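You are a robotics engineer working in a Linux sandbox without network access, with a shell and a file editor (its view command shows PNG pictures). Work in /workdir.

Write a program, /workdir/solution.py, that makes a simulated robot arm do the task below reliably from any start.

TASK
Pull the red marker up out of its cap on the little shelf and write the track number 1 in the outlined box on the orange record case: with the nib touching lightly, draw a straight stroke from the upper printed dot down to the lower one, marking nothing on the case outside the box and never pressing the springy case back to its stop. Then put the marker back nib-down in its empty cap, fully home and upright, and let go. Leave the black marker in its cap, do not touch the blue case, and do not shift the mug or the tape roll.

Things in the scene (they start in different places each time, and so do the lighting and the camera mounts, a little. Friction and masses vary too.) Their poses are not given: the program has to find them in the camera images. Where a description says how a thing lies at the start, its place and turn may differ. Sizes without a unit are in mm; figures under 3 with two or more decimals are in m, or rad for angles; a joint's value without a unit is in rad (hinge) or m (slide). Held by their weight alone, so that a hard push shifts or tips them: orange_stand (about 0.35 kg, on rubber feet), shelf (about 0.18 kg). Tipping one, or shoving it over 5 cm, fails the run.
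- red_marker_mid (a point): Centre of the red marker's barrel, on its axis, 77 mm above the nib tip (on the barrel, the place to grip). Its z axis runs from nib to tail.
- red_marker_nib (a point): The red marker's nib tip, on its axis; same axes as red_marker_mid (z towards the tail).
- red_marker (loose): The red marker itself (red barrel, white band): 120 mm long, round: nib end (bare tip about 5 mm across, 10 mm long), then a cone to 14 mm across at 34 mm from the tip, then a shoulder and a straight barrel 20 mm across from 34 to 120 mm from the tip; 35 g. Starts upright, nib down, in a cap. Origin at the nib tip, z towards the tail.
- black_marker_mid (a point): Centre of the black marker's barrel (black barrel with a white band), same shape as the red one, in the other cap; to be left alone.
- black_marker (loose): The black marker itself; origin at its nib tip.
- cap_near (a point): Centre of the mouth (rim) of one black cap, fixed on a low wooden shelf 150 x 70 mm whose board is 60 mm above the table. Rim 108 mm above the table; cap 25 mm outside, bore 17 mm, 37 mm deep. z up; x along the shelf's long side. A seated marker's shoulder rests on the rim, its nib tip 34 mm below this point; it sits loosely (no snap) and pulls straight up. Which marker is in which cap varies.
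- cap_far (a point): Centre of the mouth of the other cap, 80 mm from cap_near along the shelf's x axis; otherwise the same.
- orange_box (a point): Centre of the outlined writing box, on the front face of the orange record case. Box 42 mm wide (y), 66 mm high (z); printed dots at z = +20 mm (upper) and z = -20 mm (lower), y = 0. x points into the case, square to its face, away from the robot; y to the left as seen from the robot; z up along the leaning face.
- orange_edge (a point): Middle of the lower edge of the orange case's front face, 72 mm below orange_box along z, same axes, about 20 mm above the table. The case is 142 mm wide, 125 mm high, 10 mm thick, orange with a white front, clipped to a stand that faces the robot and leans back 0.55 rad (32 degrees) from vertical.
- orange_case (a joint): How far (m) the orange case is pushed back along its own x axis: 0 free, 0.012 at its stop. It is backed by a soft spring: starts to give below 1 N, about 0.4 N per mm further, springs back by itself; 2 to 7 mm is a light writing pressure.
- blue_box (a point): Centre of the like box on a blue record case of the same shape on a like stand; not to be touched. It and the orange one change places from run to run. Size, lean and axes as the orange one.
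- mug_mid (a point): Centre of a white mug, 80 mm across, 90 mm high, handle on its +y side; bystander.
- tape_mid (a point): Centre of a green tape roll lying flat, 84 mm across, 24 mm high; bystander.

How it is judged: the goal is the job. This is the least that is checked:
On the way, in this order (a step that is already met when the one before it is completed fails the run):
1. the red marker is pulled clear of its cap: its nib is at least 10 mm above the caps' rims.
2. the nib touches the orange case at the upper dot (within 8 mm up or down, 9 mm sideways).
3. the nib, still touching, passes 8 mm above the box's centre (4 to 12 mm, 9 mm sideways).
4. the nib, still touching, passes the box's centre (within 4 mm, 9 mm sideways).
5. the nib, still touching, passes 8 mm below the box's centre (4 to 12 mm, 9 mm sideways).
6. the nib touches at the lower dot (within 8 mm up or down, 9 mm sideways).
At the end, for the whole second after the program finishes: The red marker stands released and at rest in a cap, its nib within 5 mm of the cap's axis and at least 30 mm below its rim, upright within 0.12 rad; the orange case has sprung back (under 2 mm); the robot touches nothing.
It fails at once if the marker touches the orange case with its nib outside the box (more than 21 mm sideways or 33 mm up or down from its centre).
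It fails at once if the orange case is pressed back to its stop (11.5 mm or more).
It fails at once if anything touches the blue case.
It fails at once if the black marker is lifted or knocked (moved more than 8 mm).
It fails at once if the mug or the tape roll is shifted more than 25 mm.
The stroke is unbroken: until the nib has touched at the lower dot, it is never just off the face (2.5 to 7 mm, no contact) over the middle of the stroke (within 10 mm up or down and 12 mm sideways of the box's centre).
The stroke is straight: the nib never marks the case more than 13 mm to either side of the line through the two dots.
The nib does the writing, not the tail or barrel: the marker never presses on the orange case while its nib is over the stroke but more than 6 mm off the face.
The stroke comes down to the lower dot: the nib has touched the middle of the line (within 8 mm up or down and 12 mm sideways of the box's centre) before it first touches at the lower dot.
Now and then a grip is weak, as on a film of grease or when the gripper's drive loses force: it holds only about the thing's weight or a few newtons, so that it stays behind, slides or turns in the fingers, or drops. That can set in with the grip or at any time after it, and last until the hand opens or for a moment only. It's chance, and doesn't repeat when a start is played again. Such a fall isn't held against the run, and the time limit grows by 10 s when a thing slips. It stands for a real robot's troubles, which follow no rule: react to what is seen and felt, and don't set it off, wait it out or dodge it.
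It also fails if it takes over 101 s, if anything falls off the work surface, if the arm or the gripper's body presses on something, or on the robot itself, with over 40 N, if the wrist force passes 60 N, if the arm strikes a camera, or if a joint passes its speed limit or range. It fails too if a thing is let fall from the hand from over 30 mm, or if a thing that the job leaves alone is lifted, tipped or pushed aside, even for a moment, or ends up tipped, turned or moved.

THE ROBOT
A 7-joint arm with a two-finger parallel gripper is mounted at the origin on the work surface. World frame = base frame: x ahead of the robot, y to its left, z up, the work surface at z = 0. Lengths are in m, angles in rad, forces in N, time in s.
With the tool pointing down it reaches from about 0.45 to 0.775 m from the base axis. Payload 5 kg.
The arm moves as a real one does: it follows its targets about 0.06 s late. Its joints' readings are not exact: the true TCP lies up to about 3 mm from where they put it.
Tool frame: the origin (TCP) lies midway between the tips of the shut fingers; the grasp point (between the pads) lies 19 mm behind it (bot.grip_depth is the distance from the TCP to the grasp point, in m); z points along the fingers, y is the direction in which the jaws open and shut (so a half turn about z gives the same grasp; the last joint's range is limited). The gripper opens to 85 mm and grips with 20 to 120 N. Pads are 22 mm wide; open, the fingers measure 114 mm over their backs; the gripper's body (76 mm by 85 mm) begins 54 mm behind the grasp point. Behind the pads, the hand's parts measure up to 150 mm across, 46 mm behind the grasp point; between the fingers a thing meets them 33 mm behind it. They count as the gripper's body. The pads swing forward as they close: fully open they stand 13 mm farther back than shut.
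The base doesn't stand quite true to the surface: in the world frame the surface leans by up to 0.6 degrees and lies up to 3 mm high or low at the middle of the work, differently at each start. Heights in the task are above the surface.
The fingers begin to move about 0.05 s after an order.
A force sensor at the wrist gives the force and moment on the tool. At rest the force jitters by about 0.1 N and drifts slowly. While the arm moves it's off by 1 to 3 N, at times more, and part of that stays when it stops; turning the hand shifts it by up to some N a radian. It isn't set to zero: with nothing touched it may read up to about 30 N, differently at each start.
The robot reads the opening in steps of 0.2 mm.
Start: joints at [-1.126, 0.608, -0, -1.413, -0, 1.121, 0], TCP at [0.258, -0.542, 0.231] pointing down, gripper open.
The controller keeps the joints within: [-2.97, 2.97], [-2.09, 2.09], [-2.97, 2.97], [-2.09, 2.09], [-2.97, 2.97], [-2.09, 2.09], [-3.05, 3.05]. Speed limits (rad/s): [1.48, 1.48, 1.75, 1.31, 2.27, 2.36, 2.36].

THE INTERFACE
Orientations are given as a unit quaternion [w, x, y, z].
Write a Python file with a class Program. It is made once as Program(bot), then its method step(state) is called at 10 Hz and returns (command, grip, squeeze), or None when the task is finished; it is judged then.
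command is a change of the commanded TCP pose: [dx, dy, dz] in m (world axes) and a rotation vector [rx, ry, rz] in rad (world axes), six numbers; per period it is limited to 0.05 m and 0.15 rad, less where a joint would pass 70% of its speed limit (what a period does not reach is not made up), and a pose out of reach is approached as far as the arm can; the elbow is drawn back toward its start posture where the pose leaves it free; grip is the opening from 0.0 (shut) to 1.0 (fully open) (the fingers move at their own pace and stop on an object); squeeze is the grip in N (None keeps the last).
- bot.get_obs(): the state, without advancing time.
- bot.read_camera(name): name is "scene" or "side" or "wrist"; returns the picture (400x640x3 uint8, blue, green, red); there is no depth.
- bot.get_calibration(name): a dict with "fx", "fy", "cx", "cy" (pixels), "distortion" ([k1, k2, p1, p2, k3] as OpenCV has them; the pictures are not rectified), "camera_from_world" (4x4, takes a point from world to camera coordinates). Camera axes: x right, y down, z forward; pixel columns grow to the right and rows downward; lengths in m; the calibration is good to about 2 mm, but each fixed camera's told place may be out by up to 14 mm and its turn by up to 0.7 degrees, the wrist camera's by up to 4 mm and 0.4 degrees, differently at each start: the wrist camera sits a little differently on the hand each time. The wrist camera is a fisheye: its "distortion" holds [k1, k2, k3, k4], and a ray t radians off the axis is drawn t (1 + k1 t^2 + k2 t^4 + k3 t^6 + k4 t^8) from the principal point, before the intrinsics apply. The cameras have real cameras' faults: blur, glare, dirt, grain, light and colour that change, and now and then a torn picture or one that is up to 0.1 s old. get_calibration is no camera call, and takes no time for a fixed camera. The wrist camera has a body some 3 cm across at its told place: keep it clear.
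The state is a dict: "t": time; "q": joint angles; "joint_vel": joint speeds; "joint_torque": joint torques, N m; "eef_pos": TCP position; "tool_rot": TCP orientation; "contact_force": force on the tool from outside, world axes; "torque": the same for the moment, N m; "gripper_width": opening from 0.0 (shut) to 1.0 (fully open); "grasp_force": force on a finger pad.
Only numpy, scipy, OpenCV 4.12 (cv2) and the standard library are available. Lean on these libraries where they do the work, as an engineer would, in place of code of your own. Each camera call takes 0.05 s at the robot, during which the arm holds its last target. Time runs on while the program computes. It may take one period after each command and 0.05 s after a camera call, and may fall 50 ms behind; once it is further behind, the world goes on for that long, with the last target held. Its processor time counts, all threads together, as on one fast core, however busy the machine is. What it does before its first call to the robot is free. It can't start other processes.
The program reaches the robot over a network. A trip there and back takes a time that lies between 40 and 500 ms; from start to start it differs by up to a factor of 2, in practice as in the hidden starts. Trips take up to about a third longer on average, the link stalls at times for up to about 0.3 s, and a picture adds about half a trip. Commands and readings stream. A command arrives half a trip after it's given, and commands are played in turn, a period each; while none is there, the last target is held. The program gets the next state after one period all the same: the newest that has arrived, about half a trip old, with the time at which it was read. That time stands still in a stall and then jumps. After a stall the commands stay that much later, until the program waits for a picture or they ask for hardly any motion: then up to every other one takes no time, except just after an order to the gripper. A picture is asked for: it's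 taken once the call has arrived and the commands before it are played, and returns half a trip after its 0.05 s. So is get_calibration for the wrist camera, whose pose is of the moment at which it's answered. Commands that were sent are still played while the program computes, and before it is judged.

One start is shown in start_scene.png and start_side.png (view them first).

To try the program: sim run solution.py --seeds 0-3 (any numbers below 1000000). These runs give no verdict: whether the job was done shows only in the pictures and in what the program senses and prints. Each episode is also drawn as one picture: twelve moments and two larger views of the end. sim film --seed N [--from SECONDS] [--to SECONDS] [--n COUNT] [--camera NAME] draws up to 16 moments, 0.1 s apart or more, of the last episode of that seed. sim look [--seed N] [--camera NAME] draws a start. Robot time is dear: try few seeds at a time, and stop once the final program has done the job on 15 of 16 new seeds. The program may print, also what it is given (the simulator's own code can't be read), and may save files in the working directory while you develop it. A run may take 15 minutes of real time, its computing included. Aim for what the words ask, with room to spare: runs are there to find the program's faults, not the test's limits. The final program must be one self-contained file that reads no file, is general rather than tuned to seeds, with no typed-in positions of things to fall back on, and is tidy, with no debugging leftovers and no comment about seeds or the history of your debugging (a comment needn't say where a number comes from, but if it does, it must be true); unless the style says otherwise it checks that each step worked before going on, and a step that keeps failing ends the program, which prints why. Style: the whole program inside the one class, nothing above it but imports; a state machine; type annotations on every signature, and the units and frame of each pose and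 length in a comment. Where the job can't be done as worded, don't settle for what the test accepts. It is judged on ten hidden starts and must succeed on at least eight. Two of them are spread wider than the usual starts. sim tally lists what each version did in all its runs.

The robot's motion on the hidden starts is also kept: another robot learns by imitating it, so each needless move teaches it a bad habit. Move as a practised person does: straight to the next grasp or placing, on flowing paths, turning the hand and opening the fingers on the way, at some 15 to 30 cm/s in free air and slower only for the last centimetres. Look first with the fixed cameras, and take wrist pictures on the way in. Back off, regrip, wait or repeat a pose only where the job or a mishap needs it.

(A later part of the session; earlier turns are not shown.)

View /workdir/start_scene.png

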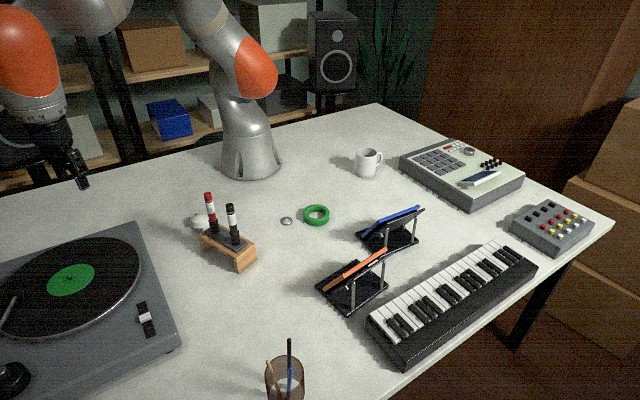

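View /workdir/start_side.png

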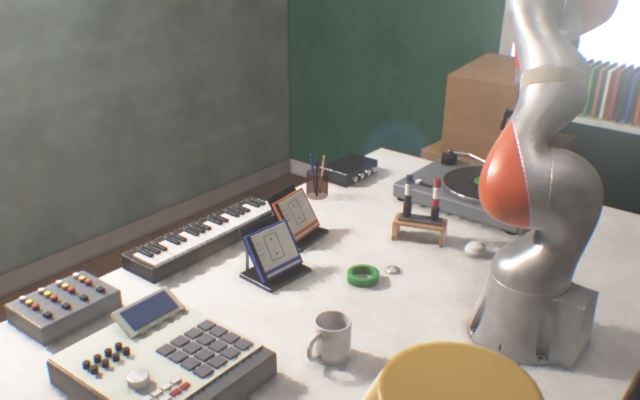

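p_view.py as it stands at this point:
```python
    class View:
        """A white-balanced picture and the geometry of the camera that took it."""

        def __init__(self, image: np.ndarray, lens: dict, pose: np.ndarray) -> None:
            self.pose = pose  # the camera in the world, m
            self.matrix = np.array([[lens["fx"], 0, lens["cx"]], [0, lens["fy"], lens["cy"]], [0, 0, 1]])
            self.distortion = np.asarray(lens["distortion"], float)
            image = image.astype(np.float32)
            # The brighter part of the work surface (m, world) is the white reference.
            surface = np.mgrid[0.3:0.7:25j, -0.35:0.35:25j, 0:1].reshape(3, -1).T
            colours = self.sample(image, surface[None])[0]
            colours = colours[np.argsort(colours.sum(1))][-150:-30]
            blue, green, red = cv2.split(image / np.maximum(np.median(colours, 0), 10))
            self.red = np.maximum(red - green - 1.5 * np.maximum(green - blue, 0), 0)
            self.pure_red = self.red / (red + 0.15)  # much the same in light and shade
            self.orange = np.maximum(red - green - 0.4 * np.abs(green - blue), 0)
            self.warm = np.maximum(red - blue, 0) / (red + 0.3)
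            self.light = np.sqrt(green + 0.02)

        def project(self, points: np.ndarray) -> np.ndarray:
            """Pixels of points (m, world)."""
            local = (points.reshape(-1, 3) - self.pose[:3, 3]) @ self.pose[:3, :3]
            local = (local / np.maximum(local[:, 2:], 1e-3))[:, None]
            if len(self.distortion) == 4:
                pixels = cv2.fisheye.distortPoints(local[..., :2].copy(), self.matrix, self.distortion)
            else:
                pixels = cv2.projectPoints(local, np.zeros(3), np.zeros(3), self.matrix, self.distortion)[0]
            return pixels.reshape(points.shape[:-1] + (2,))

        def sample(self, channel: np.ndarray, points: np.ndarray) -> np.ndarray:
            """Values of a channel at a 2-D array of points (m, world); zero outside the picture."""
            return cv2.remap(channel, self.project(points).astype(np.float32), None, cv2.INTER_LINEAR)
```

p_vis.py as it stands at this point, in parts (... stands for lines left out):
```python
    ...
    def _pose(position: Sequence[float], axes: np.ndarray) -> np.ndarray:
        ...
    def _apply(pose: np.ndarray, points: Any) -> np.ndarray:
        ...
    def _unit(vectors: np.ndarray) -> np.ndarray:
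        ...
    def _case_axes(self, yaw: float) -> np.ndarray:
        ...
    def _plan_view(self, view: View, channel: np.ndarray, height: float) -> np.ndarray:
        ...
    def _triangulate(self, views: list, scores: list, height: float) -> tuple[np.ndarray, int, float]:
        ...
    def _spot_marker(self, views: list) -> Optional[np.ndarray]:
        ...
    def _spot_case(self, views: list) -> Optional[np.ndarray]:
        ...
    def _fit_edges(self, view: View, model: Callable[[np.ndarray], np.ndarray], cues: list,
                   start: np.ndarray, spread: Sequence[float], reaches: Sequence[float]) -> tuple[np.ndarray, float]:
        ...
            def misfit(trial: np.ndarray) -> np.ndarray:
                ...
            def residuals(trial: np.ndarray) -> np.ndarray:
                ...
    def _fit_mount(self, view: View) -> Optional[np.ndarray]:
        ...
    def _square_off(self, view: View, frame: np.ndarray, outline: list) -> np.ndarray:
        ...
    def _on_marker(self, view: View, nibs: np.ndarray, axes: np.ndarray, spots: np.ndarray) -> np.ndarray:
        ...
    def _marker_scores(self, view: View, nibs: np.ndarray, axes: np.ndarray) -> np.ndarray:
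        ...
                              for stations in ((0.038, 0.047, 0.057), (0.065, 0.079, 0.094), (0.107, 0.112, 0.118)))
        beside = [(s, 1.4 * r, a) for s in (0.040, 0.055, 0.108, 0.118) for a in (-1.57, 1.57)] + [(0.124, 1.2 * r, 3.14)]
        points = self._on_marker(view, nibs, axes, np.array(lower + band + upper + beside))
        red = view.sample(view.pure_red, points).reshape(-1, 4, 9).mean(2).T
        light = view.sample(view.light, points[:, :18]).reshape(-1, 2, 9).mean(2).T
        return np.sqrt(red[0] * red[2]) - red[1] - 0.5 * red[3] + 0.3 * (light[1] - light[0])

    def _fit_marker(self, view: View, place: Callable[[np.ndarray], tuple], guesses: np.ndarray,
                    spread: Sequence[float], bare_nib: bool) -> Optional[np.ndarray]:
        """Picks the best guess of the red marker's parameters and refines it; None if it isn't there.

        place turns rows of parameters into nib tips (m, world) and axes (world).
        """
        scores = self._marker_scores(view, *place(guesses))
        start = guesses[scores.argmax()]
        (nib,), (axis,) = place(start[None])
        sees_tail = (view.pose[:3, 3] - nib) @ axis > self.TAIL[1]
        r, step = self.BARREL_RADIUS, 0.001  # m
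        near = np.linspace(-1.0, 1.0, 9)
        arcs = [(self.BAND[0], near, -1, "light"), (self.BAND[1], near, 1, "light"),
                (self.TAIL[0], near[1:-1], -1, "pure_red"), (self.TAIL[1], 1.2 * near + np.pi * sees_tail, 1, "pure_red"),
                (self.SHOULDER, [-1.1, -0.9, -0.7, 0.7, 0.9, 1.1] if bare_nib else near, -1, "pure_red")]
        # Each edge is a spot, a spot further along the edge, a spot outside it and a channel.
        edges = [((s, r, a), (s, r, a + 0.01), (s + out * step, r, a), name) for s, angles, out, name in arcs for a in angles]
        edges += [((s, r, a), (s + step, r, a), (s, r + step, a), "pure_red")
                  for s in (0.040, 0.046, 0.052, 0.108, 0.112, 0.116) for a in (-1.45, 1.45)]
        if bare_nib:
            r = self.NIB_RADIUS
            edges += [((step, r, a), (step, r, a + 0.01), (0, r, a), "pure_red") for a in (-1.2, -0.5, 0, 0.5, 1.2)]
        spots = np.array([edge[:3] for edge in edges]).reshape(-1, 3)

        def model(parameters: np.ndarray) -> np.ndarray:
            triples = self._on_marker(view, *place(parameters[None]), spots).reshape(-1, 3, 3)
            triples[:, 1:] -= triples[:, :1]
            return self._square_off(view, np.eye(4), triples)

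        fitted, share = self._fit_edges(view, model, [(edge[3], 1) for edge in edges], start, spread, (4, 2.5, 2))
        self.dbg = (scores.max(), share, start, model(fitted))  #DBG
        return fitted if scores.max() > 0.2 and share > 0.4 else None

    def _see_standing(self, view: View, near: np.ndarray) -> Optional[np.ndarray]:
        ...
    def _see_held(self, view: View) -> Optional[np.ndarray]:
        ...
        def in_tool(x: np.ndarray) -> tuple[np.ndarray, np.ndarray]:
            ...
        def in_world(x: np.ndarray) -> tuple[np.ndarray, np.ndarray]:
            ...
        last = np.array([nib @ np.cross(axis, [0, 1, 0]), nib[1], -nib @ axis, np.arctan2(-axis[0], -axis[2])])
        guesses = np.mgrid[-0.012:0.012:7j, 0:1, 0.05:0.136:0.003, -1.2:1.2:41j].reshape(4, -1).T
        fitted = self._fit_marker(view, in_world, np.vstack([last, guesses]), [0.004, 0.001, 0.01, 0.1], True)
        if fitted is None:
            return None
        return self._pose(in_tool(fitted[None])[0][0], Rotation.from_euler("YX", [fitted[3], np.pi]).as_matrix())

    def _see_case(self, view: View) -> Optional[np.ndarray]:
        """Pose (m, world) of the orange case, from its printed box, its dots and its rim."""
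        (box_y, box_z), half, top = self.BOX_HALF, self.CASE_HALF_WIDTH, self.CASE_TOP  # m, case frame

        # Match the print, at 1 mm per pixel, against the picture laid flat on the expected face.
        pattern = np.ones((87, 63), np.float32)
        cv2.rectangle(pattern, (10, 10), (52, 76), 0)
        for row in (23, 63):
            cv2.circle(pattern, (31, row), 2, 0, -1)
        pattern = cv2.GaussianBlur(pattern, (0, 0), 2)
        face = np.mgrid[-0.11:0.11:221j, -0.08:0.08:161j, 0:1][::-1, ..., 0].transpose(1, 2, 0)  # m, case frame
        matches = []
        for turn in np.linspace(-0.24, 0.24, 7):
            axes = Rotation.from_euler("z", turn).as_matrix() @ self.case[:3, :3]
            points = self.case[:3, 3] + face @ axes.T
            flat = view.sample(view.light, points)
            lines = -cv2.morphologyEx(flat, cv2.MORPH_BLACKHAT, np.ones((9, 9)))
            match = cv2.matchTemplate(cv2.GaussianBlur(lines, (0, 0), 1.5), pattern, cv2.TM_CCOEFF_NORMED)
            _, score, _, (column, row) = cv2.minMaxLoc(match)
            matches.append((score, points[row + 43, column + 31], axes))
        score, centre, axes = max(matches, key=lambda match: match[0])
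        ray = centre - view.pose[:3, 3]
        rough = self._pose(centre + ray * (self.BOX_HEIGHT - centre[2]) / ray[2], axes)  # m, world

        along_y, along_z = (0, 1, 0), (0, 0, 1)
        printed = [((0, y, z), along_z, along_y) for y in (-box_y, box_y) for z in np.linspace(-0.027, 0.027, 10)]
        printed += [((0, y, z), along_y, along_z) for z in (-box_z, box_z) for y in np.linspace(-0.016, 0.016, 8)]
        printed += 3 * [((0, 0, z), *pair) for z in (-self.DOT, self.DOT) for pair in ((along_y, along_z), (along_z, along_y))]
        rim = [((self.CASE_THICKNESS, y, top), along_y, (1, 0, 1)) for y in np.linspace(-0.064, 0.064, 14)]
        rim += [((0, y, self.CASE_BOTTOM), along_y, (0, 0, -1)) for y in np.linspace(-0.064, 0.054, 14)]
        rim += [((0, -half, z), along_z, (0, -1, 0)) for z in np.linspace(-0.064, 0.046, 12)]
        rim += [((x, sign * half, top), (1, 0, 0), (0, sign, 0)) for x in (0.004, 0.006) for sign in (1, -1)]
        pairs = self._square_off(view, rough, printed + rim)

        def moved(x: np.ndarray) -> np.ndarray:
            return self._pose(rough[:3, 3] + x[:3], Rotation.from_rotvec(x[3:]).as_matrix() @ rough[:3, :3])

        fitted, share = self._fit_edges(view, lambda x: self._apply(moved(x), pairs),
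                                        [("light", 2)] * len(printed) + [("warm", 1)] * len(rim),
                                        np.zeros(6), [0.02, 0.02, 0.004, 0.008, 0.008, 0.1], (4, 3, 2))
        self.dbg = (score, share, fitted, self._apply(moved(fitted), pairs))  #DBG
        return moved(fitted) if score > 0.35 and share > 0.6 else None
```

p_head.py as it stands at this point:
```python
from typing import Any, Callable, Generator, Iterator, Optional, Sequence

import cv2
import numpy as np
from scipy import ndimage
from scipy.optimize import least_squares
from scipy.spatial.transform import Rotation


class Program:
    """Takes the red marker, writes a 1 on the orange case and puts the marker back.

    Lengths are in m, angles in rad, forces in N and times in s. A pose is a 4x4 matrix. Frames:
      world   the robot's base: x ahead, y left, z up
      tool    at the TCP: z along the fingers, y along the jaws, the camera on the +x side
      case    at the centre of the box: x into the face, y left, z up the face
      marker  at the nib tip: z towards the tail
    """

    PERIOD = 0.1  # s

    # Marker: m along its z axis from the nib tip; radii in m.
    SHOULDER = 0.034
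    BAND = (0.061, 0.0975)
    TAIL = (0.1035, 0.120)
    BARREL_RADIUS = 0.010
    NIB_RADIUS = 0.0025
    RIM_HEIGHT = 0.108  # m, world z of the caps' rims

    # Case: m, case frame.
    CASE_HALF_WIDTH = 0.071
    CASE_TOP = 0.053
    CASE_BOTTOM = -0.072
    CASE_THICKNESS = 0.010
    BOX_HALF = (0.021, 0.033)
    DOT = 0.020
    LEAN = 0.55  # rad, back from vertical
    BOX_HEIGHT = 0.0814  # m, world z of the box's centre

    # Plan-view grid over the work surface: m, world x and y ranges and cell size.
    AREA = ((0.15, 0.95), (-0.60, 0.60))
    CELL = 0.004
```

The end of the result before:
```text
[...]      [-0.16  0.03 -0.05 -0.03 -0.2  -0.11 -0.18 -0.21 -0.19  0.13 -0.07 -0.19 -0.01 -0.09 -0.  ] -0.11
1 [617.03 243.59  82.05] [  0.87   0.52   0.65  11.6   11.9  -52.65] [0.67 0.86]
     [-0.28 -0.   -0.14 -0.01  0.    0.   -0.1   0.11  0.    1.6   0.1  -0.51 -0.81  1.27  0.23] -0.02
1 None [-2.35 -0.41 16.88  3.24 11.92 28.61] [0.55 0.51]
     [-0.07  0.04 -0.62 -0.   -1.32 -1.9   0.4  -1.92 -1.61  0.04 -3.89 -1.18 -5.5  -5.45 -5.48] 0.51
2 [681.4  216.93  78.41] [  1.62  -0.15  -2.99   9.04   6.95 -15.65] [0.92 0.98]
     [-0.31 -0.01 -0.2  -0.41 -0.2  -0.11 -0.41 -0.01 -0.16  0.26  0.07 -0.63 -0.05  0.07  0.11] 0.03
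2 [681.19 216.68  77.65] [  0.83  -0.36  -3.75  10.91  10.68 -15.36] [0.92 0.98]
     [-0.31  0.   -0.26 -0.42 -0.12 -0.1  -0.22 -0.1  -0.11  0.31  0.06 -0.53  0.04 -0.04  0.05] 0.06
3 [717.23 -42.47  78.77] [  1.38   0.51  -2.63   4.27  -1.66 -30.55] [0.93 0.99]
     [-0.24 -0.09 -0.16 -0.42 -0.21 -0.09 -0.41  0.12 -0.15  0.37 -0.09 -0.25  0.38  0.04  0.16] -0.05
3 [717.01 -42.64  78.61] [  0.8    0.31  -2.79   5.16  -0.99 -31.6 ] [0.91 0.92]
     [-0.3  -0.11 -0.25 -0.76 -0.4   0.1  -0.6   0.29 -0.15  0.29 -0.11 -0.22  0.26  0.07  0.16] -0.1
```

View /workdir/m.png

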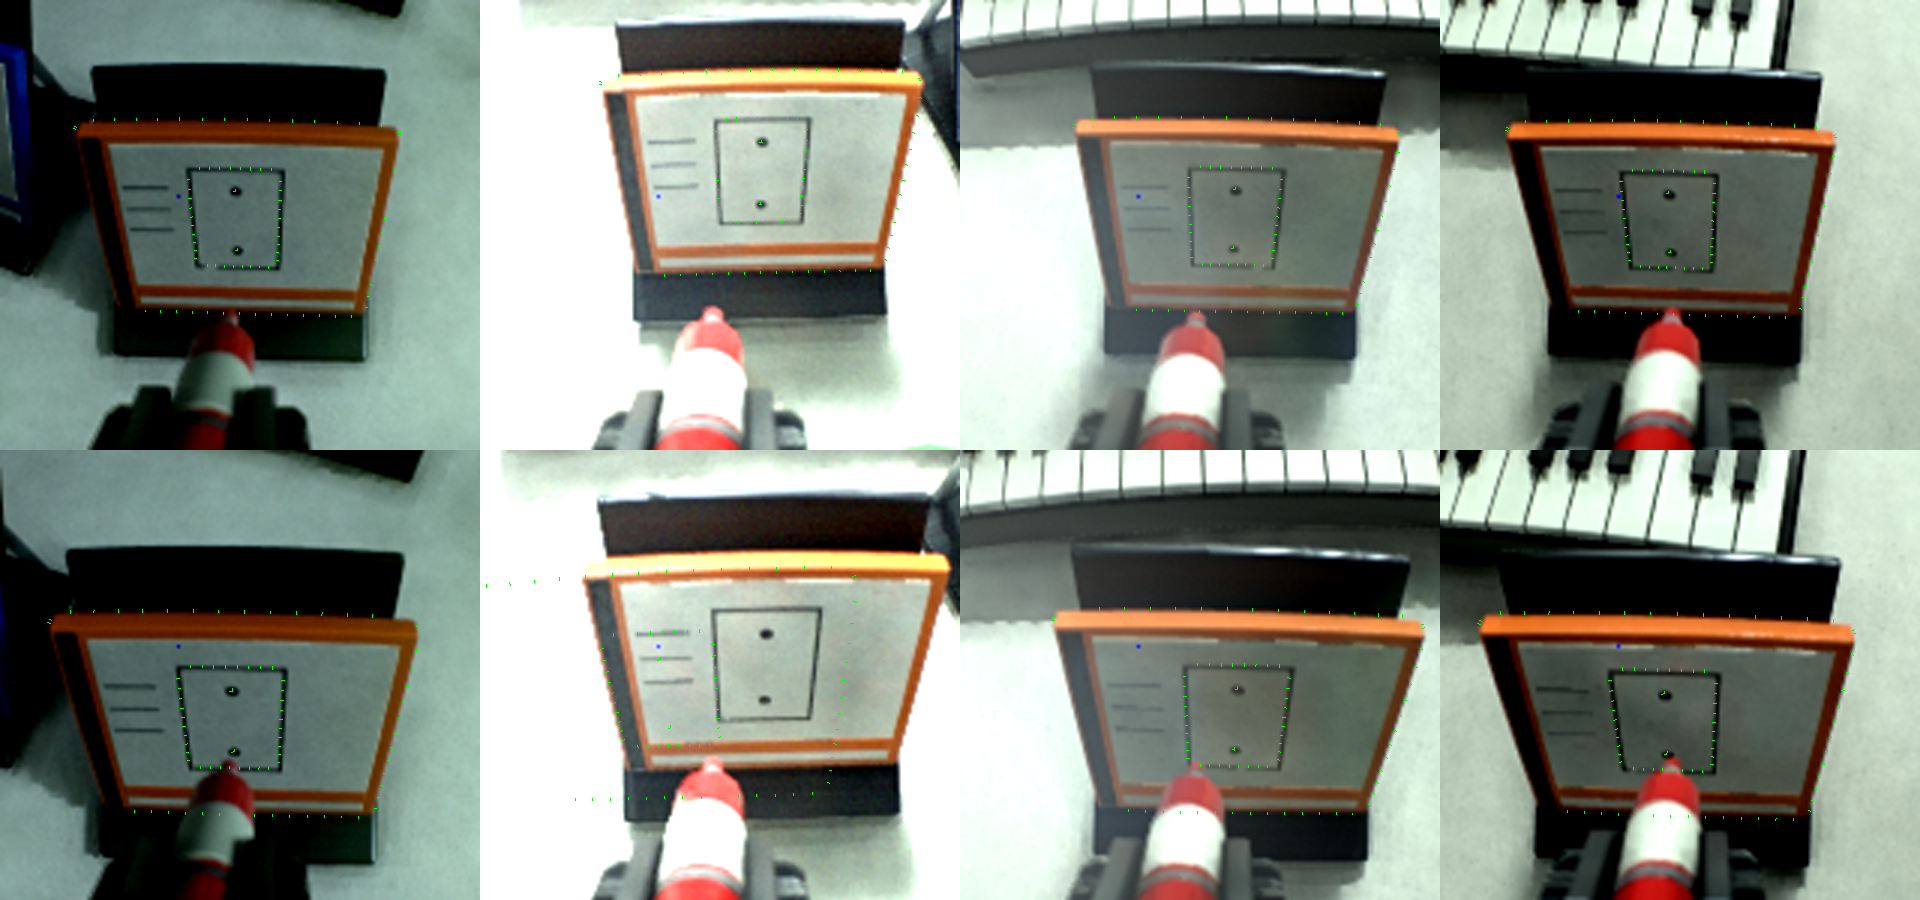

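```bash
cd /workdir; python3 - <<'E'
import re
def sub(f,a,b):
    s=open(f).read();assert a in s,a;open(f,'w').write(s.replace(a,b))
sub('p_view.py','''            self.warm = np.maximum(red - blue, 0) / (red + 0.3)
            self.light = np.sqrt(green + 0.02)
''','''            self.warm = np.maximum(red - blue, 0)
            self.light = np.sqrt(green + 0.02)
            self.barrel = self.pure_red - 0.7 * self.light  # red, or black in deep shade
''')
s=open('p_vis.py').read()
a=s.index('    def _fit_marker');b=s.index('    def _see_case')
s=s[:a]+'''    def _fit_marker(self, view: View, place: Callable[[np.ndarray], tuple], start: np.ndarray,
                    spread: Sequence[float], bare_nib: bool) -> tuple[np.ndarray, float]:
        """Refines the red marker's parameters, which place turns into nib tips (m, world) and axes (world)."""
        (nib,), (axis,) = place(start[None])
        sees_tail = (view.pose[:3, 3] - nib) @ axis > self.TAIL[1]
        barrel, tail, step = self.BARREL_RADIUS, self.TAIL_RADIUS, 0.001  # m
        near = np.linspace(-1.0, 1.0, 9)
        arcs = [(self.BAND[0], barrel, near, -1, "light"), (self.BAND[1], barrel, 0.8 * near, 1, "light"),
                (self.TAIL[1], tail, near + np.pi * sees_tail, 1, "barrel"),
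                (self.SHOULDER + 0.002, barrel, near[np.abs(near) > 0.4] if bare_nib else near, -1, "pure_red")]
        if bare_nib:
            arcs.append((0.0, self.NIB_RADIUS, near[2:-2:2], -1, "pure_red"))
        # Each edge is a spot, a spot further along the edge, a spot outside it and a channel.
        edges = [((s, r, a), (s, r, a + 0.01), (s + out * step, r, a), name)
                 for s, r, angles, out, name in arcs for a in angles]
        edges += [((s, r, a), (s + step, r, a), (s, r + step, a), "barrel")
                  for s, r in ((0.042, barrel), (0.052, barrel), (0.114, tail), (0.118, tail)) for a in (-1.45, 1.45)]
        spots = np.array([edge[:3] for edge in edges]).reshape(-1, 3)

        def model(parameters: np.ndarray) -> np.ndarray:
            triples = self._on_marker(view, *place(parameters[None]), spots).reshape(-1, 3, 3)
            triples[:, 1:] -= triples[:, :1]
            return self._square_off(view, np.eye(4), triples)

        return self._fit_edges(view, model, [(edge[3], 1) for edge in edges], start, spread, (4, 2.5, 2))

    def _see_standing(self, view: View, near: np.ndarray) -> Optional[np.ndarray]:
        """Nib tip (m, world) of the red marker standing upright close to near (m, world)."""

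        def place(nibs: np.ndarray) -> tuple[np.ndarray, np.ndarray]:
            return nibs, np.tile([0.0, 0.0, 1.0], (len(nibs), 1))

        guesses = near + np.mgrid[-0.05:0.05:51j, -0.05:0.05:51j, 0:1].reshape(3, -1).T
        scores = self._marker_scores(view, *place(guesses))
        nib, share = self._fit_marker(view, place, guesses[scores.argmax()], [0.01, 0.01, 0.001], False)
        print("standing", nib * 1e3, round(scores.max(), 2), round(share, 2))  #DBG
        return nib if scores.max() > 0.15 and share > 0.5 else None

    def _see_black(self, view: View) -> np.ndarray:
        """Tail (m, world) of the black marker: the dark spot at cap spacing with the shelf's wood round it."""
        scores, tails = [], []
        border = [(x, y, -0.014) for x in np.linspace(-0.03, 0.11, 12) for y in (-0.03, 0.03)]  # m, from the seated nib
        for yaw in np.arange(0, 2 * np.pi, 0.05):
            shelf = self._pose(self.seat, Rotation.from_euler("z", yaw).as_matrix())
            tails.append(self._apply(shelf, [self.CAP_SPACING, 0, self.TAIL[1]]))
            scores.append(view.sample(view.warm, self._apply(shelf, [border])).mean()
                          - 0.3 * view.sample(view.light, tails[-1][None, None]).item())
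        return tails[int(np.argmax(scores))]

    def _see_held(self, view: View, seated: bool = False) -> Optional[np.ndarray]:
        """Pose (m, tool frame) of the marker between the pads, where it can slide and turn about tool y."""

        def in_tool(x: np.ndarray) -> tuple[np.ndarray, np.ndarray]:
            # Columns: m that the axis passes beside the grasp point, m along tool y, m on to the nib, rad turned.
            beside, y, reach, turn = x.T[..., None]
            axes = -np.hstack([np.sin(turn), 0 * turn, np.cos(turn)])
            return [0, 0, -self.grip_depth] + y * [0, 1, 0] + beside * np.cross(axes, [0, 1, 0]) - reach * axes, axes

        def place(x: np.ndarray) -> tuple[np.ndarray, np.ndarray]:
            nibs, axes = in_tool(x)
            return self._apply(self.tool, nibs), axes @ self.tool[:3, :3].T

        axis, nib = self.held[:3, 2], self.held[:3, 3] + [0, 0, self.grip_depth]
        last = np.array([nib @ np.cross(axis, [0, 1, 0]), nib[1], -nib @ axis, np.arctan2(-axis[0], -axis[2])])
        spread = [0.002, 0.001, 0.003, 0.01 if seated else 0.05]
        fitted, share = self._fit_marker(view, place, last, spread, not seated)
        print("held", last * 1e3, fitted * 1e3, round(share, 2))  #DBG
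        if share < 0.7 and not seated:
            guesses = np.mgrid[-0.008:0.008:5j, 0:1, -0.024:0.04:0.002, -0.8:0.8:33j].reshape(4, -1).T + last
            scores = self._marker_scores(view, *place(guesses))
            for _ in range(5):
                guess = guesses[scores.argmax()]
                scores[(np.abs(guesses - guess) < [0.003, 1, 0.007, 0.12]).all(1)] = -1
                other, other_share = self._fit_marker(view, place, guess, [0.004, 0.001, 0.006, 0.1], True)
                print("   ", guess * 1e3, other * 1e3, round(other_share, 2))  #DBG
                if other_share > share + 0.03:
                    fitted, share = other, other_share
        if share < 0.45:
            return None
        return self._pose(in_tool(fitted[None])[0][0], Rotation.from_euler("YX", [fitted[3], np.pi]).as_matrix())

'''+s[b:]
a=s.index('        # Match the print');b=s.index('        score, centre, axes = max')
s=s[:a]+'''        # Match the print and the rim, at 1 mm per pixel, against the picture laid flat on the expected face.
        ink, frame = np.zeros((2, 101, 161), np.float32)
        cv2.rectangle(ink, (59, 17), (101, 83), 1)
        for row in (30, 70):
            cv2.circle(ink, (80, row), 2, 1, -1)
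        cv2.rectangle(frame, (20, 0), (148, 100), 1, 5)
        ink, frame = cv2.GaussianBlur(ink, (0, 0), 2)[7:-7, 49:-49], cv2.GaussianBlur(frame, (0, 0), 3)
        face = np.mgrid[0.12:-0.12:241j, 0.13:-0.13:261j, 0:1][::-1, ..., 0].transpose(1, 2, 0)  # m, case frame
        matches = []
        for turn in np.linspace(-0.24, 0.24, 7):
            axes = Rotation.from_euler("z", turn).as_matrix() @ self.case[:3, :3]
            points = self.case[:3, 3] + face @ axes.T
            light, warm = cv2.split(view.sample(np.dstack([view.light, view.warm]), points))
            lines = cv2.morphologyEx(light + warm, cv2.MORPH_BLACKHAT, np.ones((9, 9)))
            match = cv2.matchTemplate(cv2.GaussianBlur(lines, (0, 0), 1.5)[7:-7, 49:-49], ink, cv2.TM_CCOEFF_NORMED)
            match += cv2.matchTemplate(warm, frame, cv2.TM_CCOEFF_NORMED)
            _, score, _, (column, row) = cv2.minMaxLoc(match / 2)
            matches.append((score, points[row + 50, column + 80], axes))
'''+s[b:]
s=s.replace('''        return moved(fitted) if score > 0.35''','''        print("case", moved(fitted)[:3, 3] * 1e3, fitted[3:] * 1e3, round(score, 2), round(share, 2))  #DBG
        return moved(fitted) if score > 0.3''')
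open('p_vis.py','w').write(s)
sub('p_head.py','''    NIB_RADIUS = 0.0025
''','''    TAIL_RADIUS = 0.0093  # of its rounded end
    NIB_RADIUS = 0.0025
    GRIP_STATION = 0.096  # where the grasp point goes
    CAP_SPACING = 0.080  # m, between the caps' axes
''')
sub('p_head.py','Iterator, ','')
sub('p_head.py','''    CELL = 0.004
''','''    CELL = 0.004

    # Arm: m; the wrist centre lies behind the TCP along tool z and is kept within REACH of the shoulder.
    SHOULDER_JOINT = (0.0, 0.0, 0.36)  # world
    WRIST_LENGTH = 0.30
    REACH = (0.43, 0.79)

    # Motion: speeds in m/s.
    TRAVEL, NEAR, INSERT, WRITE, CREEP = 0.28, 0.12, 0.05, 0.022, 0.009
    ACCELERATION = 0.6  # m/s^2
    TURN_LENGTH = 0.28  # m of path that one rad of hand turn counts for
    TRAVEL_HEIGHT = 0.215  # m, world z of the nib: above the black marker and the cases
    LOOK_RISE = 0.075  # m, world z from the grasp up to where the standing marker is pictured
    PRESS = 0.0045  # m, case x: how far the case is pushed back while writing
    PRELOAD, STIFFNESS = 0.6, 400.0  # N and N/m of the case's spring
    SQUEEZE = 45.0  # N
    AJAR = 0.55  # finger opening for passing over the barrel
    TRIES = 4  # how often one state may be entered

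    # A state yields one command per period and returns the next state's name.
    State = Generator[np.ndarray, None, str]
    Motion = Generator[np.ndarray, None, None]

    class Failure(Exception):
        """The job can't go on."""

    class Dropped(Exception):
        """The fingers have lost the marker."""
''')
E
cat > p_main.py <<'E'
    def __init__(self, bot: Any) -> None:
        self.bot = bot
        self.grip_depth: float = bot.grip_depth  # m, from the TCP back along tool z to the grasp point
        self.state: dict = {}
        self.lens: dict = {}
        self.tool = np.eye(4)  # commanded TCP pose, m, world
        self.mount = np.eye(4)  # wrist camera's pose, m, tool frame
        self.held = np.eye(4)  # red marker's pose, m, tool frame
        self.case = np.eye(4)  # orange case's pose, m, world
        self.seat = np.zeros(3)  # red marker's nib tip when it is home, m, world
        self.black = np.zeros(3)  # black marker's tail, m, world
        self.force_zero = 0.0  # N read along the case's outward normal with nothing touched
        self.grip = 1.0
        self.mount_fitted = False
        self.holding = False
        self.slipped = False
        self.written = False
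        self.machine = self._run()

    def step(self, state: dict) -> Optional[tuple[np.ndarray, float, float]]:
        self.state = state
        command = next(self.machine, None)
        return None if command is None else (command, self.grip, self.SQUEEZE)

    # ------------------------------------------------------------------ state machine

    def _run(self) -> Motion:
        states = {"survey": self._survey, "reach": self._reach, "grasp": self._grasp, "carry": self._carry,
                  "touch": self._touch, "stroke": self._stroke, "return": self._return, "insert": self._insert,
                  "release": self._release, "search": self._search}
        entries = dict.fromkeys(states, 0)
        name = "survey"
        while name != "done":
            entries[name] += 1
            self.tag = name; print(f"-- {self.state['t']:.1f} {name}")  #DBG
            try:
                if entries[name] > self.TRIES:
                    raise self.Failure(f"the job is still not done after {self.TRIES} tries of this step")
                name = yield from states[name]()
            except self.Dropped:
                print(f"{name}: the marker has left the fingers.")
                self.holding = False
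                name = "search"
            except self.Failure as failure:
                print(f"Stopped in '{name}': {failure}.")
                return
        print("The 1 is written and the marker is back in its cap.")

    def _survey(self) -> State:
        """Finds the marker and the case roughly with the fixed cameras."""
        self.tool = self._measured_tool()
        self.lens = self.bot.get_calibration("wrist")
        self.mount = np.linalg.inv(self.lens["camera_from_world"] @ self.tool)
        views = self._fixed_views()
        seat, case = self._spot_marker(views), self._spot_case(views)
        if seat is None or case is None:
            print(f"survey: the {'red marker' if seat is None else 'orange case'} is not in the pictures.")
            yield from self._hold(2)
            return "survey"
        self.seat, self.case = seat, case
        return "reach"

    def _reach(self) -> State:
        """Goes over the standing marker, pictures it and comes down round its barrel."""
        yield from self._move((self._raised(self._grasp_pose(), self.LOOK_RISE), self.TRAVEL, 0))
        self.seat = yield from self._look(self._locate_seat, "the red marker is not standing under the hand")
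        self.grip = self.AJAR
        grasp = self._grasp_pose()
        yield from self._move((self._raised(grasp, 0.045), self.NEAR, 0.015), (grasp, self.NEAR, 0))
        return "grasp"

    def _grasp(self) -> State:
        """Closes on the barrel and notes how it lies in the fingers."""
        self.grip = 0.0
        yield from self._hold(4)
        self.held = np.linalg.inv(self.tool) @ self._marker_pose(self.seat, self._heading(self.tool), 0)
        held = self._see_held(self._wrist_view(), seated=True)
        firm = yield from self._wait(lambda: self._on_barrel() and self.state["grasp_force"] > self.SQUEEZE / 2, 6)
        if not firm:
            print("grasp: no firm grip on the barrel.")
            missed = not self._on_barrel()
            yield from self._open()
            return "reach" if missed else "grasp"
        if held is not None:
            self.held = held
            self.seat = (self.tool @ held)[:3, 3]
        self.holding, self.slipped = True, False
        return "carry"

    def _carry(self) -> State:
        """Pulls the marker out, takes it in front of the case and pictures both."""
        front = self._writing_pose(-0.075, 0.030)
        yield from self._move(*self._over(self.tool, front, 0.08, 0.08), (front, self.TRAVEL, 0))
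        self.case = yield from self._look(self._locate_case, "the box or the held marker can't be made out")
        return "return" if self.slipped else "touch"

    def _touch(self) -> State:
        """Creeps onto the upper dot until the spring's force shows a light writing pressure."""
        self.force_zero = rest = self._normal_force()
        depth = -0.009  # m, case x of the commanded nib, like the faces and depths below
        yield from self._move((self._writing_pose(depth, self.DOT), self.NEAR, 0), final_speed=self.CREEP)
        faces = np.linspace(-0.008, 0.008, 161)
        depths, forces = [-1.0], [rest]
        for _ in range(45):
            nib = self._measured_nib()
            if nib[0] > -0.010 and nib[0] != depths[-1]:
                depths.append(nib[0])
                forces.append(self._normal_force())
            # Choose the face and the sensor's zero that best explain the readings; the picture's face is the prior.
            sunk = np.array(depths) - faces[:, None]
            zeros = forces - np.clip(sunk / 0.0005, 0, 1) * (self.PRELOAD + self.STIFFNESS * sunk)
            best = np.argmin(len(forces) * zeros.var(1) / 0.4 ** 2 + (faces / 0.002) ** 2)
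            face, self.force_zero = faces[best], zeros[best].mean()
            felt = np.mean(forces[-2:]) - self.force_zero > 1.3
            goal = face + self.PRESS if felt else min(face + self.PRESS, 0.006)
            if felt and abs(goal - depth) < 0.0005 and nib[0] - face > 0.003:
                print("face", round(face * 1e3, 1), "zero", round(self.force_zero - rest, 2))  #DBG
                self.case[:3, 3] += face * self.case[:3, 0]
                return "stroke"
            if not felt and len(depths) > 5 and min(depths[-5:]) > goal - 0.0003:
                break
            depth += np.clip(goal - depth, -self.CREEP * self.PERIOD, self.CREEP * self.PERIOD)
            yield self._command(self._writing_pose(depth, self.DOT))
        print("touch: the case's spring is not felt.")
        yield from self._move((self._writing_pose(-0.010, self.DOT + 0.008), self.INSERT, 0.005),
                              (self._writing_pose(-0.075, 0.030), self.NEAR, 0))
        self.case = yield from self._look(self._locate_case, "the box or the held marker can't be made out")
        self.case[:3, 3] += 0.003 * self.case[:3, 0]  # unless the marker gave way, the face lies deeper than it looks
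        return "return" if self.slipped else "touch"

    def _stroke(self) -> State:
        """Draws down to the lower dot, trimming the depth by the force and watching that contact holds."""
        wanted = self.PRELOAD + self.STIFFNESS * self.PRESS
        forces, depth = [], self.PRESS  # N; m, case x
        count = round(2 * self.DOT / (self.WRITE * self.PERIOD))
        strides = np.convolve(np.ones(count), np.ones(3))
        for height in self.DOT * (1 - 2 * np.cumsum(strides) / strides.sum()):  # m, case z
            forces.append(self._normal_force() - self.force_zero)
            depth += 0.06 * (wanted - np.median(forces[-3:])) / self.STIFFNESS
            depth = np.clip(depth, self.PRESS - 0.0015, self.PRESS + 0.0015)
            yield self._command(self._writing_pose(depth, height))
        yield from self._hold(1)
        print("stroke", np.round(forces, 1), round(depth * 1e3, 1))  #DBG
        self.written = bool(ndimage.median_filter(forces, 5).min() > 0.8)
        if not self.written:
            print("stroke: the nib lost its pressure; the line will be drawn again after a fresh grip.")
        return "return"

    def _return(self) -> State:
        """Lifts the nib off the case and takes the marker back over its cap."""
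        away = []
        if self._measured_nib()[0] > -0.02:
            away = [(self._writing_pose(-0.030, -self.DOT), self.NEAR, 0.02)]
        hover = self._raised(self._seat_pose(), 0.080)
        yield from self._move(*away, *self._over(away[0][0] if away else self.tool, hover, 0.07, 0.05),
                              (hover, self.TRAVEL, 0))
        return "insert"

    def _insert(self) -> State:
        """Checks how the marker lies in the fingers and lowers it into the cap."""
        before = self.held
        yield from self._look(self._locate_held, "the held marker can't be made out")
        home = self._raised(self._seat_pose(), 0.003 if self.slipped else 0.001)
        if self.held[:3, 2] @ before[:3, 2] < np.cos(0.1):
            yield from self._move((self._raised(home, 0.060), self.NEAR, 0))
            return "insert"
        rest = np.array(self.state["contact_force"])
        for command in self._move((self._raised(home, 0.042), self.NEAR, 0.005), (home, self.INSERT, 0)):
            yield command
            if (self.state["contact_force"] - rest)[2] > 12:
                print("insert: the marker is blocked.")
                yield from self._move((self._raised(home, 0.060), self.NEAR, 0))
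                return "insert"
        return "release"

    def _release(self) -> State:
        """Lets go, draws the hand off the marker and checks that it stands home."""
        yield from self._hold(1)
        yield from self._open()
        yield from self._move((self._raised(self.tool, self.LOOK_RISE), self.TRAVEL, 0))
        if not self.written:
            return "reach"
        nib = yield from self._look(lambda view: self._see_standing(view, self.seat), "the marker is not upright")
        return "done" if np.linalg.norm(nib - self.seat) < 0.006 else "reach"

    def _search(self) -> State:
        yield from self._open()
        return "reach"

    # ------------------------------------------------------------------ sensing

    def _measured_tool(self) -> np.ndarray:
        """TCP pose (m, world) as last read."""
        axes = Rotation.from_quat(self.state["tool_rot"], scalar_first=True).as_matrix()
        return self._pose(self.state["eef_pos"], axes)

    def _measured_nib(self) -> np.ndarray:
        """Held nib tip (m, case frame) as last read."""
        return (np.linalg.inv(self.case) @ self._measured_tool() @ self.held)[:3, 3]

    def _normal_force(self) -> float:
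        """Raw wrist force (N) along the case's outward normal."""
        return float(-self.case[:3, 0] @ self.state["contact_force"])

    def _on_barrel(self) -> bool:
        return 0.17 < self.state["gripper_width"] < 0.28

    def _fixed_views(self) -> list:
        lenses = {name: self.bot.get_calibration(name) for name in ("scene", "side")}
        return [self.View(self.bot.read_camera(name), lens, np.linalg.inv(lens["camera_from_world"]))
                for name, lens in lenses.items()]

    def _wrist_view(self) -> View:
        """A wrist picture; the arm must be at rest, so its reading also resets the commanded pose."""
        image = self.bot.read_camera("wrist")
        self.state = self.bot.get_obs()
        if np.linalg.norm(self.state["eef_pos"] - self.tool[:3, 3]) > 0.0005: print("off", (self.state["eef_pos"] - self.tool[:3, 3]) * 1e3, np.abs(self.state["joint_vel"]).max())  #DBG
        if np.abs(self.state["joint_vel"]).max() < 0.01:
            self.tool = self._measured_tool()
        self.pics.append((self.tag, image, {k: np.copy(getattr(self, k)) for k in ("tool", "mount", "held", "case", "seat")}))  #DBG
        self._check_grip()
        return self.View(image, self.lens, self.tool @ self.mount)

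    def _look(self, find: Callable[[View], Optional[np.ndarray]], complaint: str) -> Generator[np.ndarray, None, np.ndarray]:
        """Lets the arm settle and takes wrist pictures until find has a result."""
        for _ in range(self.TRIES):
            yield from self._hold(2)
            found = find(self._wrist_view())
            if found is not None:
                return found
        raise self.Failure(complaint)

    def _locate_seat(self, view: View) -> Optional[np.ndarray]:
        """Seated nib tip (m, world); the first picture also corrects the camera's mount by the open pads."""
        if not self.mount_fitted:
            shift = self._fit_mount(view)
            print("mount", shift if shift is None else shift * 1e3)  #DBG
            if shift is None:
                return None
            self.mount[:3, 3] -= shift
            self.mount_fitted = True
            view.pose = self.tool @ self.mount
        seat = self._see_standing(view, self.seat)
        if seat is not None:
            self.black = self._see_black(view, seat)
        return seat

    def _locate_held(self, view: View) -> Optional[np.ndarray]:
        """Held marker's pose (m, tool frame), which replaces the noted one if it has slipped."""
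        held = self._see_held(view)
        if held is not None: print("nib moved", (held - self.held)[:3, 3] * 1e3)  #DBG
        if held is not None and np.linalg.norm((held - self.held)[:3, 3]) > 0.003:
            print("The marker has moved in the fingers.")
            self.held, self.slipped = held, True
        return held

    def _locate_case(self, view: View) -> Optional[np.ndarray]:
        """Case's pose (m, world), from a picture that also shows the held marker."""
        return None if self._locate_held(view) is None else self._see_case(view)

    def _check_grip(self) -> None:
        if self.holding and self.state["gripper_width"] < 0.1:
            raise self.Dropped

    # ------------------------------------------------------------------ poses (TCP, m, world, unless noted)

    def _marker_pose(self, nib: np.ndarray, heading: float, tilt: float) -> np.ndarray:
        """Pose (m, world) of a marker whose nib points down, swung by tilt towards heading."""
        return self._pose(nib, Rotation.from_euler("ZY", [heading, -tilt]).as_matrix())

    def _hand_pose(self, grasp: np.ndarray, heading: float, tilt: float) -> np.ndarray:
        """Grasp point at grasp (m, world), fingers down and swung by tilt towards heading, the camera's side."""
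        axes = Rotation.from_euler("ZYX", [heading, -tilt, np.pi]).as_matrix()
        return self._pose(grasp + self.grip_depth * axes[:, 2], axes)

    @staticmethod
    def _heading(tool: np.ndarray) -> float:
        return float(np.arctan2(tool[0, 1], -tool[1, 1]))

    def _raised(self, pose: np.ndarray, rise: float) -> np.ndarray:
        """The pose moved by rise (m) along world z."""
        return self._pose(pose[:3, 3] + [0, 0, rise], pose[:3, :3])

    def _overreach(self, *tools: np.ndarray) -> float:
        """How far (m) the wrist centre leaves the arm's easy reach in the worst of the poses."""
        spans = [np.linalg.norm(self._apply(tool, [0, 0, -self.WRIST_LENGTH]) - self.SHOULDER_JOINT) for tool in tools]
        return max(self.REACH[0] - min(spans), max(spans) - self.REACH[1], 0.0)

    def _grasp_pose(self) -> np.ndarray:
        """On the standing barrel from above, tilted only if the reach demands it."""
        heading = np.arctan2(self.seat[1], self.seat[0])
        poses = [self._hand_pose(self.seat + [0, 0, self.GRIP_STATION], heading, tilt) for tilt in (0, 0.1, -0.1, 0.2, -0.2)]
        return min(poses, key=lambda pose: self._overreach(pose, self._raised(pose, self.TRAVEL_HEIGHT - self.seat[2])))

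    def _writing_pose(self, depth: float, height: float, tilt: Optional[float] = None) -> np.ndarray:
        """Puts the nib at a depth (m, case x) and height (m, case z) on the line through the dots."""
        heading = np.arctan2(self.case[1, 0], self.case[0, 0])
        marker = self._marker_pose(self._apply(self.case, [depth, 0, height]), heading, self.tilt if tilt is None else tilt)
        return marker @ np.linalg.inv(self.held)

    def _seat_pose(self) -> np.ndarray:
        """Puts the held marker home, turned so that a leaning hand stays in reach and off the black marker."""
        bearing = np.arctan2(self.seat[1], self.seat[0])
        options = []
        for turn in np.linspace(-2.0, 2.0, 21):
            pose = self._marker_pose(self.seat, bearing + turn, 0) @ np.linalg.inv(self.held)
            black = self._apply(np.linalg.inv(pose), self.black)  # m, tool frame, like the gripper's body below
            gap = np.linalg.norm(black - np.clip(black, [-0.038, -0.075, -0.3], [0.038, 0.075, -0.065]))
            trouble = max(0.035 - gap, 0) + self._overreach(pose, self._raised(pose, self.TRAVEL_HEIGHT - self.seat[2]))
            options.append((trouble + 0.002 * abs(turn), pose))
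        return min(options, key=lambda option: option[0])[1]

    def _over(self, start: np.ndarray, end: np.ndarray, start_blend: float, end_blend: float) -> list:
        """Waypoints at travel height above two poses, bowed away from the base if need be; blends in m."""
        start, end = (self._raised(pose, max(self.TRAVEL_HEIGHT - (pose @ self.held)[2, 3], 0)) for pose in (start, end))
        axes = Rotation.from_matrix([start[:3, :3], end[:3, :3]]).mean().as_matrix()
        middle = self._pose((start[:3, 3] + end[:3, 3]) / 2, axes)
        bow = self._overreach(middle)
        middle[:2, 3] += 2 * bow * self._unit(middle[:2, 3])
        return [(start, self.TRAVEL, start_blend), *[(middle, self.TRAVEL, 0.2)] * int(bow > 0), (end, self.TRAVEL, end_blend)]

    # ------------------------------------------------------------------ motion

    def _command(self, target: np.ndarray) -> np.ndarray:
        """The command that takes the commanded pose to target (m, world)."""
        self._check_grip()
        turn = Rotation.from_matrix(target[:3, :3] @ self.tool[:3, :3].T).as_rotvec()
        command = np.append(target[:3, 3] - self.tool[:3, 3], turn)
        self.tool = target
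        return command

    def _hold(self, periods: int) -> Motion:
        for _ in range(periods):
            yield self._command(self.tool)

    def _wait(self, condition: Callable[[], bool], periods: int) -> Generator[np.ndarray, None, bool]:
        for _ in range(periods):
            if condition():
                return True
            yield self._command(self.tool)
        return condition()

    def _open(self) -> Motion:
        self.holding, self.grip = False, self.AJAR
        if not (yield from self._wait(lambda: self.state["gripper_width"] > 0.3, 25)):
            raise self.Failure("the fingers don't open")

    def _move(self, *waypoints: tuple[np.ndarray, float, float], final_speed: float = 0.0) -> Motion:
        """One flowing motion through waypoints: (pose in m, world; speed up to it; m over which its corner is rounded)."""
        # Corners are position and scaled heading, tilt and roll. The heading is counted from the
        # hand's bearing, so that it never turns through the last joint's limit.
        corners = []
        for pose in [self.tool] + [waypoint[0] for waypoint in waypoints]:
            angles = Rotation.from_matrix(pose[:3, :3] * [1, -1, -1]).as_euler("ZYX")
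            angles[0] = np.unwrap([np.arctan2(pose[1, 3], pose[0, 3]), angles[0]])[1]
            corners.append(np.append(pose[:3, 3], self.TURN_LENGTH * angles))
        path, limits = [corners[0]], [0.0]
        u = np.linspace(0, 1, 31)[1:, None]
        for k, (_, speed, blend) in enumerate(waypoints, 1):
            corner, after = corners[k], min(k + 1, len(waypoints))
            back, on = path[-1] - corner, corners[after] - corner
            enter = corner + self._unit(back) * min(blend, np.linalg.norm(back))
            leave = corner + self._unit(on) * min(blend, np.linalg.norm(on) * (1 if after == len(waypoints) else 0.5))
            path += [*(path[-1] + u * (enter - path[-1])), *((1 - u) ** 2 * enter + 2 * u * (1 - u) * corner + u ** 2 * leave)]
            limits += [speed] * len(u) + [*np.linspace(speed, waypoints[after - 1][1], len(u))]
        distinct = np.append(True, np.linalg.norm(np.diff(path, axis=0), axis=1) > 1e-7)
        path, speeds = np.array(path)[distinct], np.array(limits)[distinct]
        if len(path) < 3:
            return

        # Slow down for bends, then limit the acceleration forwards and backwards.
        lengths = np.linalg.norm(np.diff(path, axis=0), axis=1)
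        bends = 2 * np.linalg.norm(np.diff(self._unit(np.diff(path, axis=0)), axis=0), axis=1) / (lengths[1:] + lengths[:-1])
        speeds[1:-1] = np.minimum(speeds[1:-1], np.sqrt(1.5 * self.ACCELERATION / (bends + 1e-9)))
        speeds[-1] = final_speed
        for i, length in enumerate(lengths):
            speeds[i + 1] = min(speeds[i + 1], np.sqrt(speeds[i] ** 2 + 2 * self.ACCELERATION * length))
        for i, length in reversed(list(enumerate(lengths))):
            speeds[i] = min(speeds[i], np.sqrt(speeds[i + 1] ** 2 + 2 * self.ACCELERATION * length))
        times = np.append(0, np.cumsum(2 * lengths / (speeds[1:] + speeds[:-1])))
        distances = np.append(0, np.cumsum(lengths))
        ticks = np.linspace(0, times[-1], int(np.ceil(times[-1] / self.PERIOD)) + 1)[1:]
        for point in make_interp_spline(distances, path, k=1)(CubicHermiteSpline(times, distances, speeds)(ticks)):
            axes = Rotation.from_euler("ZYX", point[3:] / self.TURN_LENGTH).as_matrix() * [1, -1, -1]
            yield self._command(self._pose(point[:3], axes))

E
python3 - <<'E'
def sub(f,a,b):
    s=open(f).read();assert a in s,a;open(f,'w').write(s.replace(a,b))
sub('p_head.py','from scipy.opt','from scipy.interpolate import CubicHermiteSpline, make_interp_spline\nfrom scipy.opt')
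sub('p_vis.py','_see_black(self, view: View)','_see_black(self, view: View, seat: np.ndarray)')
sub('p_vis.py','shelf = self._pose(self.seat','shelf = self._pose(seat')
sub('p_vis.py',"the dark spot at cap spacing with the shelf's wood round it","the dark spot beside seat (m, world) with the shelf's wood round it")
sub('p_main.py','''        front = self._writing_pose(-0.075, 0.030)
''','''        self.tilt = min(np.linspace(0.45, 0, 10), key=lambda tilt: self._overreach(
            *(self._writing_pose(*place, tilt) for place in (self.FRONT, self.LIFT_OFF))))
        front = self._writing_pose(*self.FRONT)
''')
sub('p_main.py','_writing_pose(-0.075, 0.030)','_writing_pose(*self.FRONT)')
sub('p_main.py','_writing_pose(-0.030, -self.DOT)','_writing_pose(*self.LIFT_OFF)')
sub('p_main.py','''        self.grip = 1.0
''','''        self.tilt = 0.0  # rad from vertical, of the marker while it writes
        self.grip = 1.0
''')
sub('p_head.py','    PRESS =','''    FRONT = (-0.075, 0.030)  # m, case x and z of the nib while the case is pictured
    LIFT_OFF = (-0.030, -0.020)  # m, case x and z to which the nib leaves the lower dot
    PRESS =''')
E
cat > p_dev.py <<'E'

_P=Program
class Program(_P):
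    def __init__(s,bot):
        np.set_printoptions(precision=1,suppress=True,linewidth=200)
        s.pics=[];s.log=[];s.tag='';s.fx=[];super().__init__(bot)
    def _fixed_views(s):
        V=[]
        for n in('scene','side'):
            im,c=s.bot.read_camera(n),s.bot.get_calibration(n);s.fx.append((im,c));V.append(s.View(im,c,np.linalg.inv(c['camera_from_world'])))
        return V
    def step(s,st):
        r=super().step(st);s.log.append((s.tag,st,s.tool.copy(),s.holding))
        if r is None:
            import pickle
            g=[(l[1]['grasp_force'],l[1]['t']) for l in s.log if l[3]][2:]
            n='d/r_%d.pkl'%int(abs(s.bot.get_calibration('side')['camera_from_world'][0,3])*1e5)
            print(n,'min grip',min(g) if g else 0,'max|q|',np.abs([l[1]['q'] for l in s.log]).max(0).round(2).tolist(),'black',(s.black-s.seat)*1e3)
            pickle.dump((s.log,s.pics,s.lens,s.fx),open(n,'wb'))
        return r
E
cat > mk.sh <<'E'
cat p_head.py p_view.py p_main.py p_vis.py > full.py; cat full.py p_dev.py > dev.py; grep -v '#DBG' full.py > solution.py
E
sh mk.sh; sim run dev.py --seeds 0-3
```

```text
seed 0: ran (23.11 s, 0.28 s of it while the program computed)
  peaks (forces smoothed over 0.04 s; joint_speed as a share of its limit): {'wrist_N': 2.71, 'joint_speed': 0.43}
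  printed:
    -- 0.0 survey
    -- 0.0 reach
    mount [-2.6  2.1 -1.3]
    standing [ 464.8 -144.2   73. ] 0.4 0.91
    -- 5.4 grasp
    held [-0. -0. 96. -0.] [-1.5  0.1 98.3  4.7] 0.93
    -- 6.3 carry
    held [-1.5  0.1 98.3  4.7] [-1.6 -0.3 98.9 10.5] 0.86
    nib moved [ 0.5 -0.4  0.6]
    case [616.5 243.7  82.1] [ 12.    7.5 -49.9] 0.62 0.95
    -- 9.8 touch
    face 1.0 zero 0.06
    -- 12.6 stroke
    stroke [1.4 1.8 1.7 1.7 1.8 2.2 2.1 2.2 2.9 2.6 2.2 2.2 2.4 2.6 2.4 2.2 2.2 2.6 2.  2.3] 5.4
    -- 14.7 return
    -- 17.5 insert
    held [-1.5  0.1 98.3  4.7] [-1.5  0.  98.2 -3.4] 0.86
    nib moved [-0.7 -0.1 -0.2]
    -- 19.6 release
    standing [ 463.6 -143.9   69.9] 0.46 0.93
    The 1 is written and the marker is back in its cap.
    d/r_40352.pkl min grip (43.78639340400696, 6.5) max|q| [1.13, 0.64, 0.26, 1.87, 0.6, 1.12, 1.2] black [ 76.2  27.2 122.3]
seed 1: ran (24.62 s, 0.23 s of it while the program computed)
  peaks (forces smoothed over 0.04 s; joint_speed as a share of its limit): {'wrist_N': 3.38, 'joint_speed': 0.62}
  printed:
    -- 0.0 survey
    -- 0.0 reach
    mount [-2.6 -2.   0.6]
    standing [ 585.1 -348.3   73.2] 0.64 0.93
    -- 5.6 grasp
    held [-0.  0. 96.  0.] [-0.5  0.3 97.2 -4.1] 0.84
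    -- 6.7 carry
    held [-0.5  0.3 97.2 -4.1] [-1.3  0.2 98.3 28.9] 0.77
    nib moved [ 2.4 -0.1  1.1]
    case [621.5 -37.6  79.8] [ -1.8   5.8 -24.8] 0.86 0.99
    -- 10.2 touch
    face 0.2 zero -0.44
    -- 13.5 stroke
    stroke [1.8 2.  1.7 2.  1.9 1.9 2.1 1.8 2.3 2.7 2.2 2.2 2.1 2.  2.1 2.4 2.7 2.3 2.3 2.3] 5.4
    -- 15.6 return
    -- 18.4 insert
    held [-0.5  0.3 97.2 -4.1] [-0.7  0.3 97.6 -4.3] 0.86
    nib moved [-0.2  0.   0.4]
    -- 20.7 release
    standing [ 584.6 -347.9   71.7] 0.66 0.91
    The 1 is written and the marker is back in its cap.
    d/r_41251.pkl min grip (43.774550557136536, 6.9417) max|q| [1.13, 0.88, 0.35, 1.99, 0.26, 1.32, 0.76] black [-78.4  11.1 121.1]
seed 2: ran (24.67 s, 0.21 s of it while the program computed)
  peaks (forces smoothed over 0.04 s; joint_speed as a share of its limit): {'wrist_N': 6.88, 'joint_speed': 0.36}
  printed:
    -- 0.0 survey
    -- 0.0 reach
    mount [-3.   1.2 -0.7]
    standing [ 505.6 -249.    73. ] 0.48 0.91
    -- 5.5 grasp
    held [ 0. -0. 96. -0.] [ -2.   -0.  101.3   7.4] 0.89
    -- 6.6 carry
    held [ -2.   -0.  101.3   7.4] [ -1.8   0.2 101.4  -1.9] 0.95
    nib moved [-0.8  0.2  0.1]
    case [681.  217.   78.1] [  8.5   5.9 -18.1] 0.84 0.99
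    -- 10.5 touch
    face -0.9 zero 0.11
    -- 13.2 stroke
    stroke [1.7 1.9 2.  2.1 2.4 2.1 2.  1.9 2.1 1.6 2.  1.6 1.9 1.9 2.3 1.9 2.4 2.1 2.7 2.8] 5.7
    -- 15.3 return
    -- 18.5 insert
    held [ -2.   -0.  101.3   7.4] [ -2.6   0.1 102.1   8.4] 0.95
    nib moved [-0.6  0.1  0.8]
    -- 20.8 release
    standing [ 504.  -248.6   67.2] 0.45 0.91
    The 1 is written and the marker is back in its cap.
    d/r_42863.pkl min grip (43.727935552597046, 6.8167) max|q| [1.13, 0.71, 0.21, 1.72, 0.43, 1.18, 0.83] black [-78.9   2.8 125.2]
seed 3: ran (22.52 s, 0.23 s of it while the program computed)
  peaks (forces smoothed over 0.04 s; joint_speed as a share of its limit): {'wrist_N': 3.49, 'joint_speed': 0.28}
  printed:
    -- 0.0 survey
    -- 0.0 reach
    mount [-0.   0.9 -2.5]
    standing [ 440.3 -312.    73. ] 0.67 0.91
    -- 4.8 grasp
    held [ 0.  0. 96. -0.] [ -1.1  -0.2 100.4   2. ] 0.84
    -- 5.8 carry
    held [ -1.1  -0.2 100.4   2. ] [ -1.7  -0.2 101.7  11.6] 0.93
    nib moved [0.3 0.  1.3]
    case [716.8 -42.6  78.8] [  3.7  -3.6 -30.6] 0.86 0.97
    -- 9.2 touch
    face -0.6 zero 0.17
    -- 11.9 stroke
    stroke [1.7 1.7 1.9 2.5 2.  2.3 2.2 1.8 2.2 2.6 2.1 1.8 2.4 2.5 2.5 2.2 2.1 2.1 2.2 3. ] 5.3
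    -- 14.0 return
    -- 16.8 insert
    held [ -1.1  -0.2 100.4   2. ] [ -1.7  -0.  101.2   9.9] 0.91
    nib moved [0.1 0.2 0.8]
    -- 18.9 release
    standing [ 439.  -311.    67.7] 0.6 0.91
    The 1 is written and the marker is back in its cap.
    d/r_39201.pkl min grip (43.774375319480896, 6.1) max|q| [1.13, 0.69, 0.28, 1.74, 0.09, 1.15, 0.36] black [ 80.5  -3.3 124.4]
seed 0 drawn, picture: /workdir/pics/film_20_0.png
seed 1 drawn, picture: /workdir/pics/film_20_1.png
seed 2 drawn, picture: /workdir/pics/film_20_2.png
seed 3 drawn, picture: /workdir/pics/film_20_3.png
4 run
```

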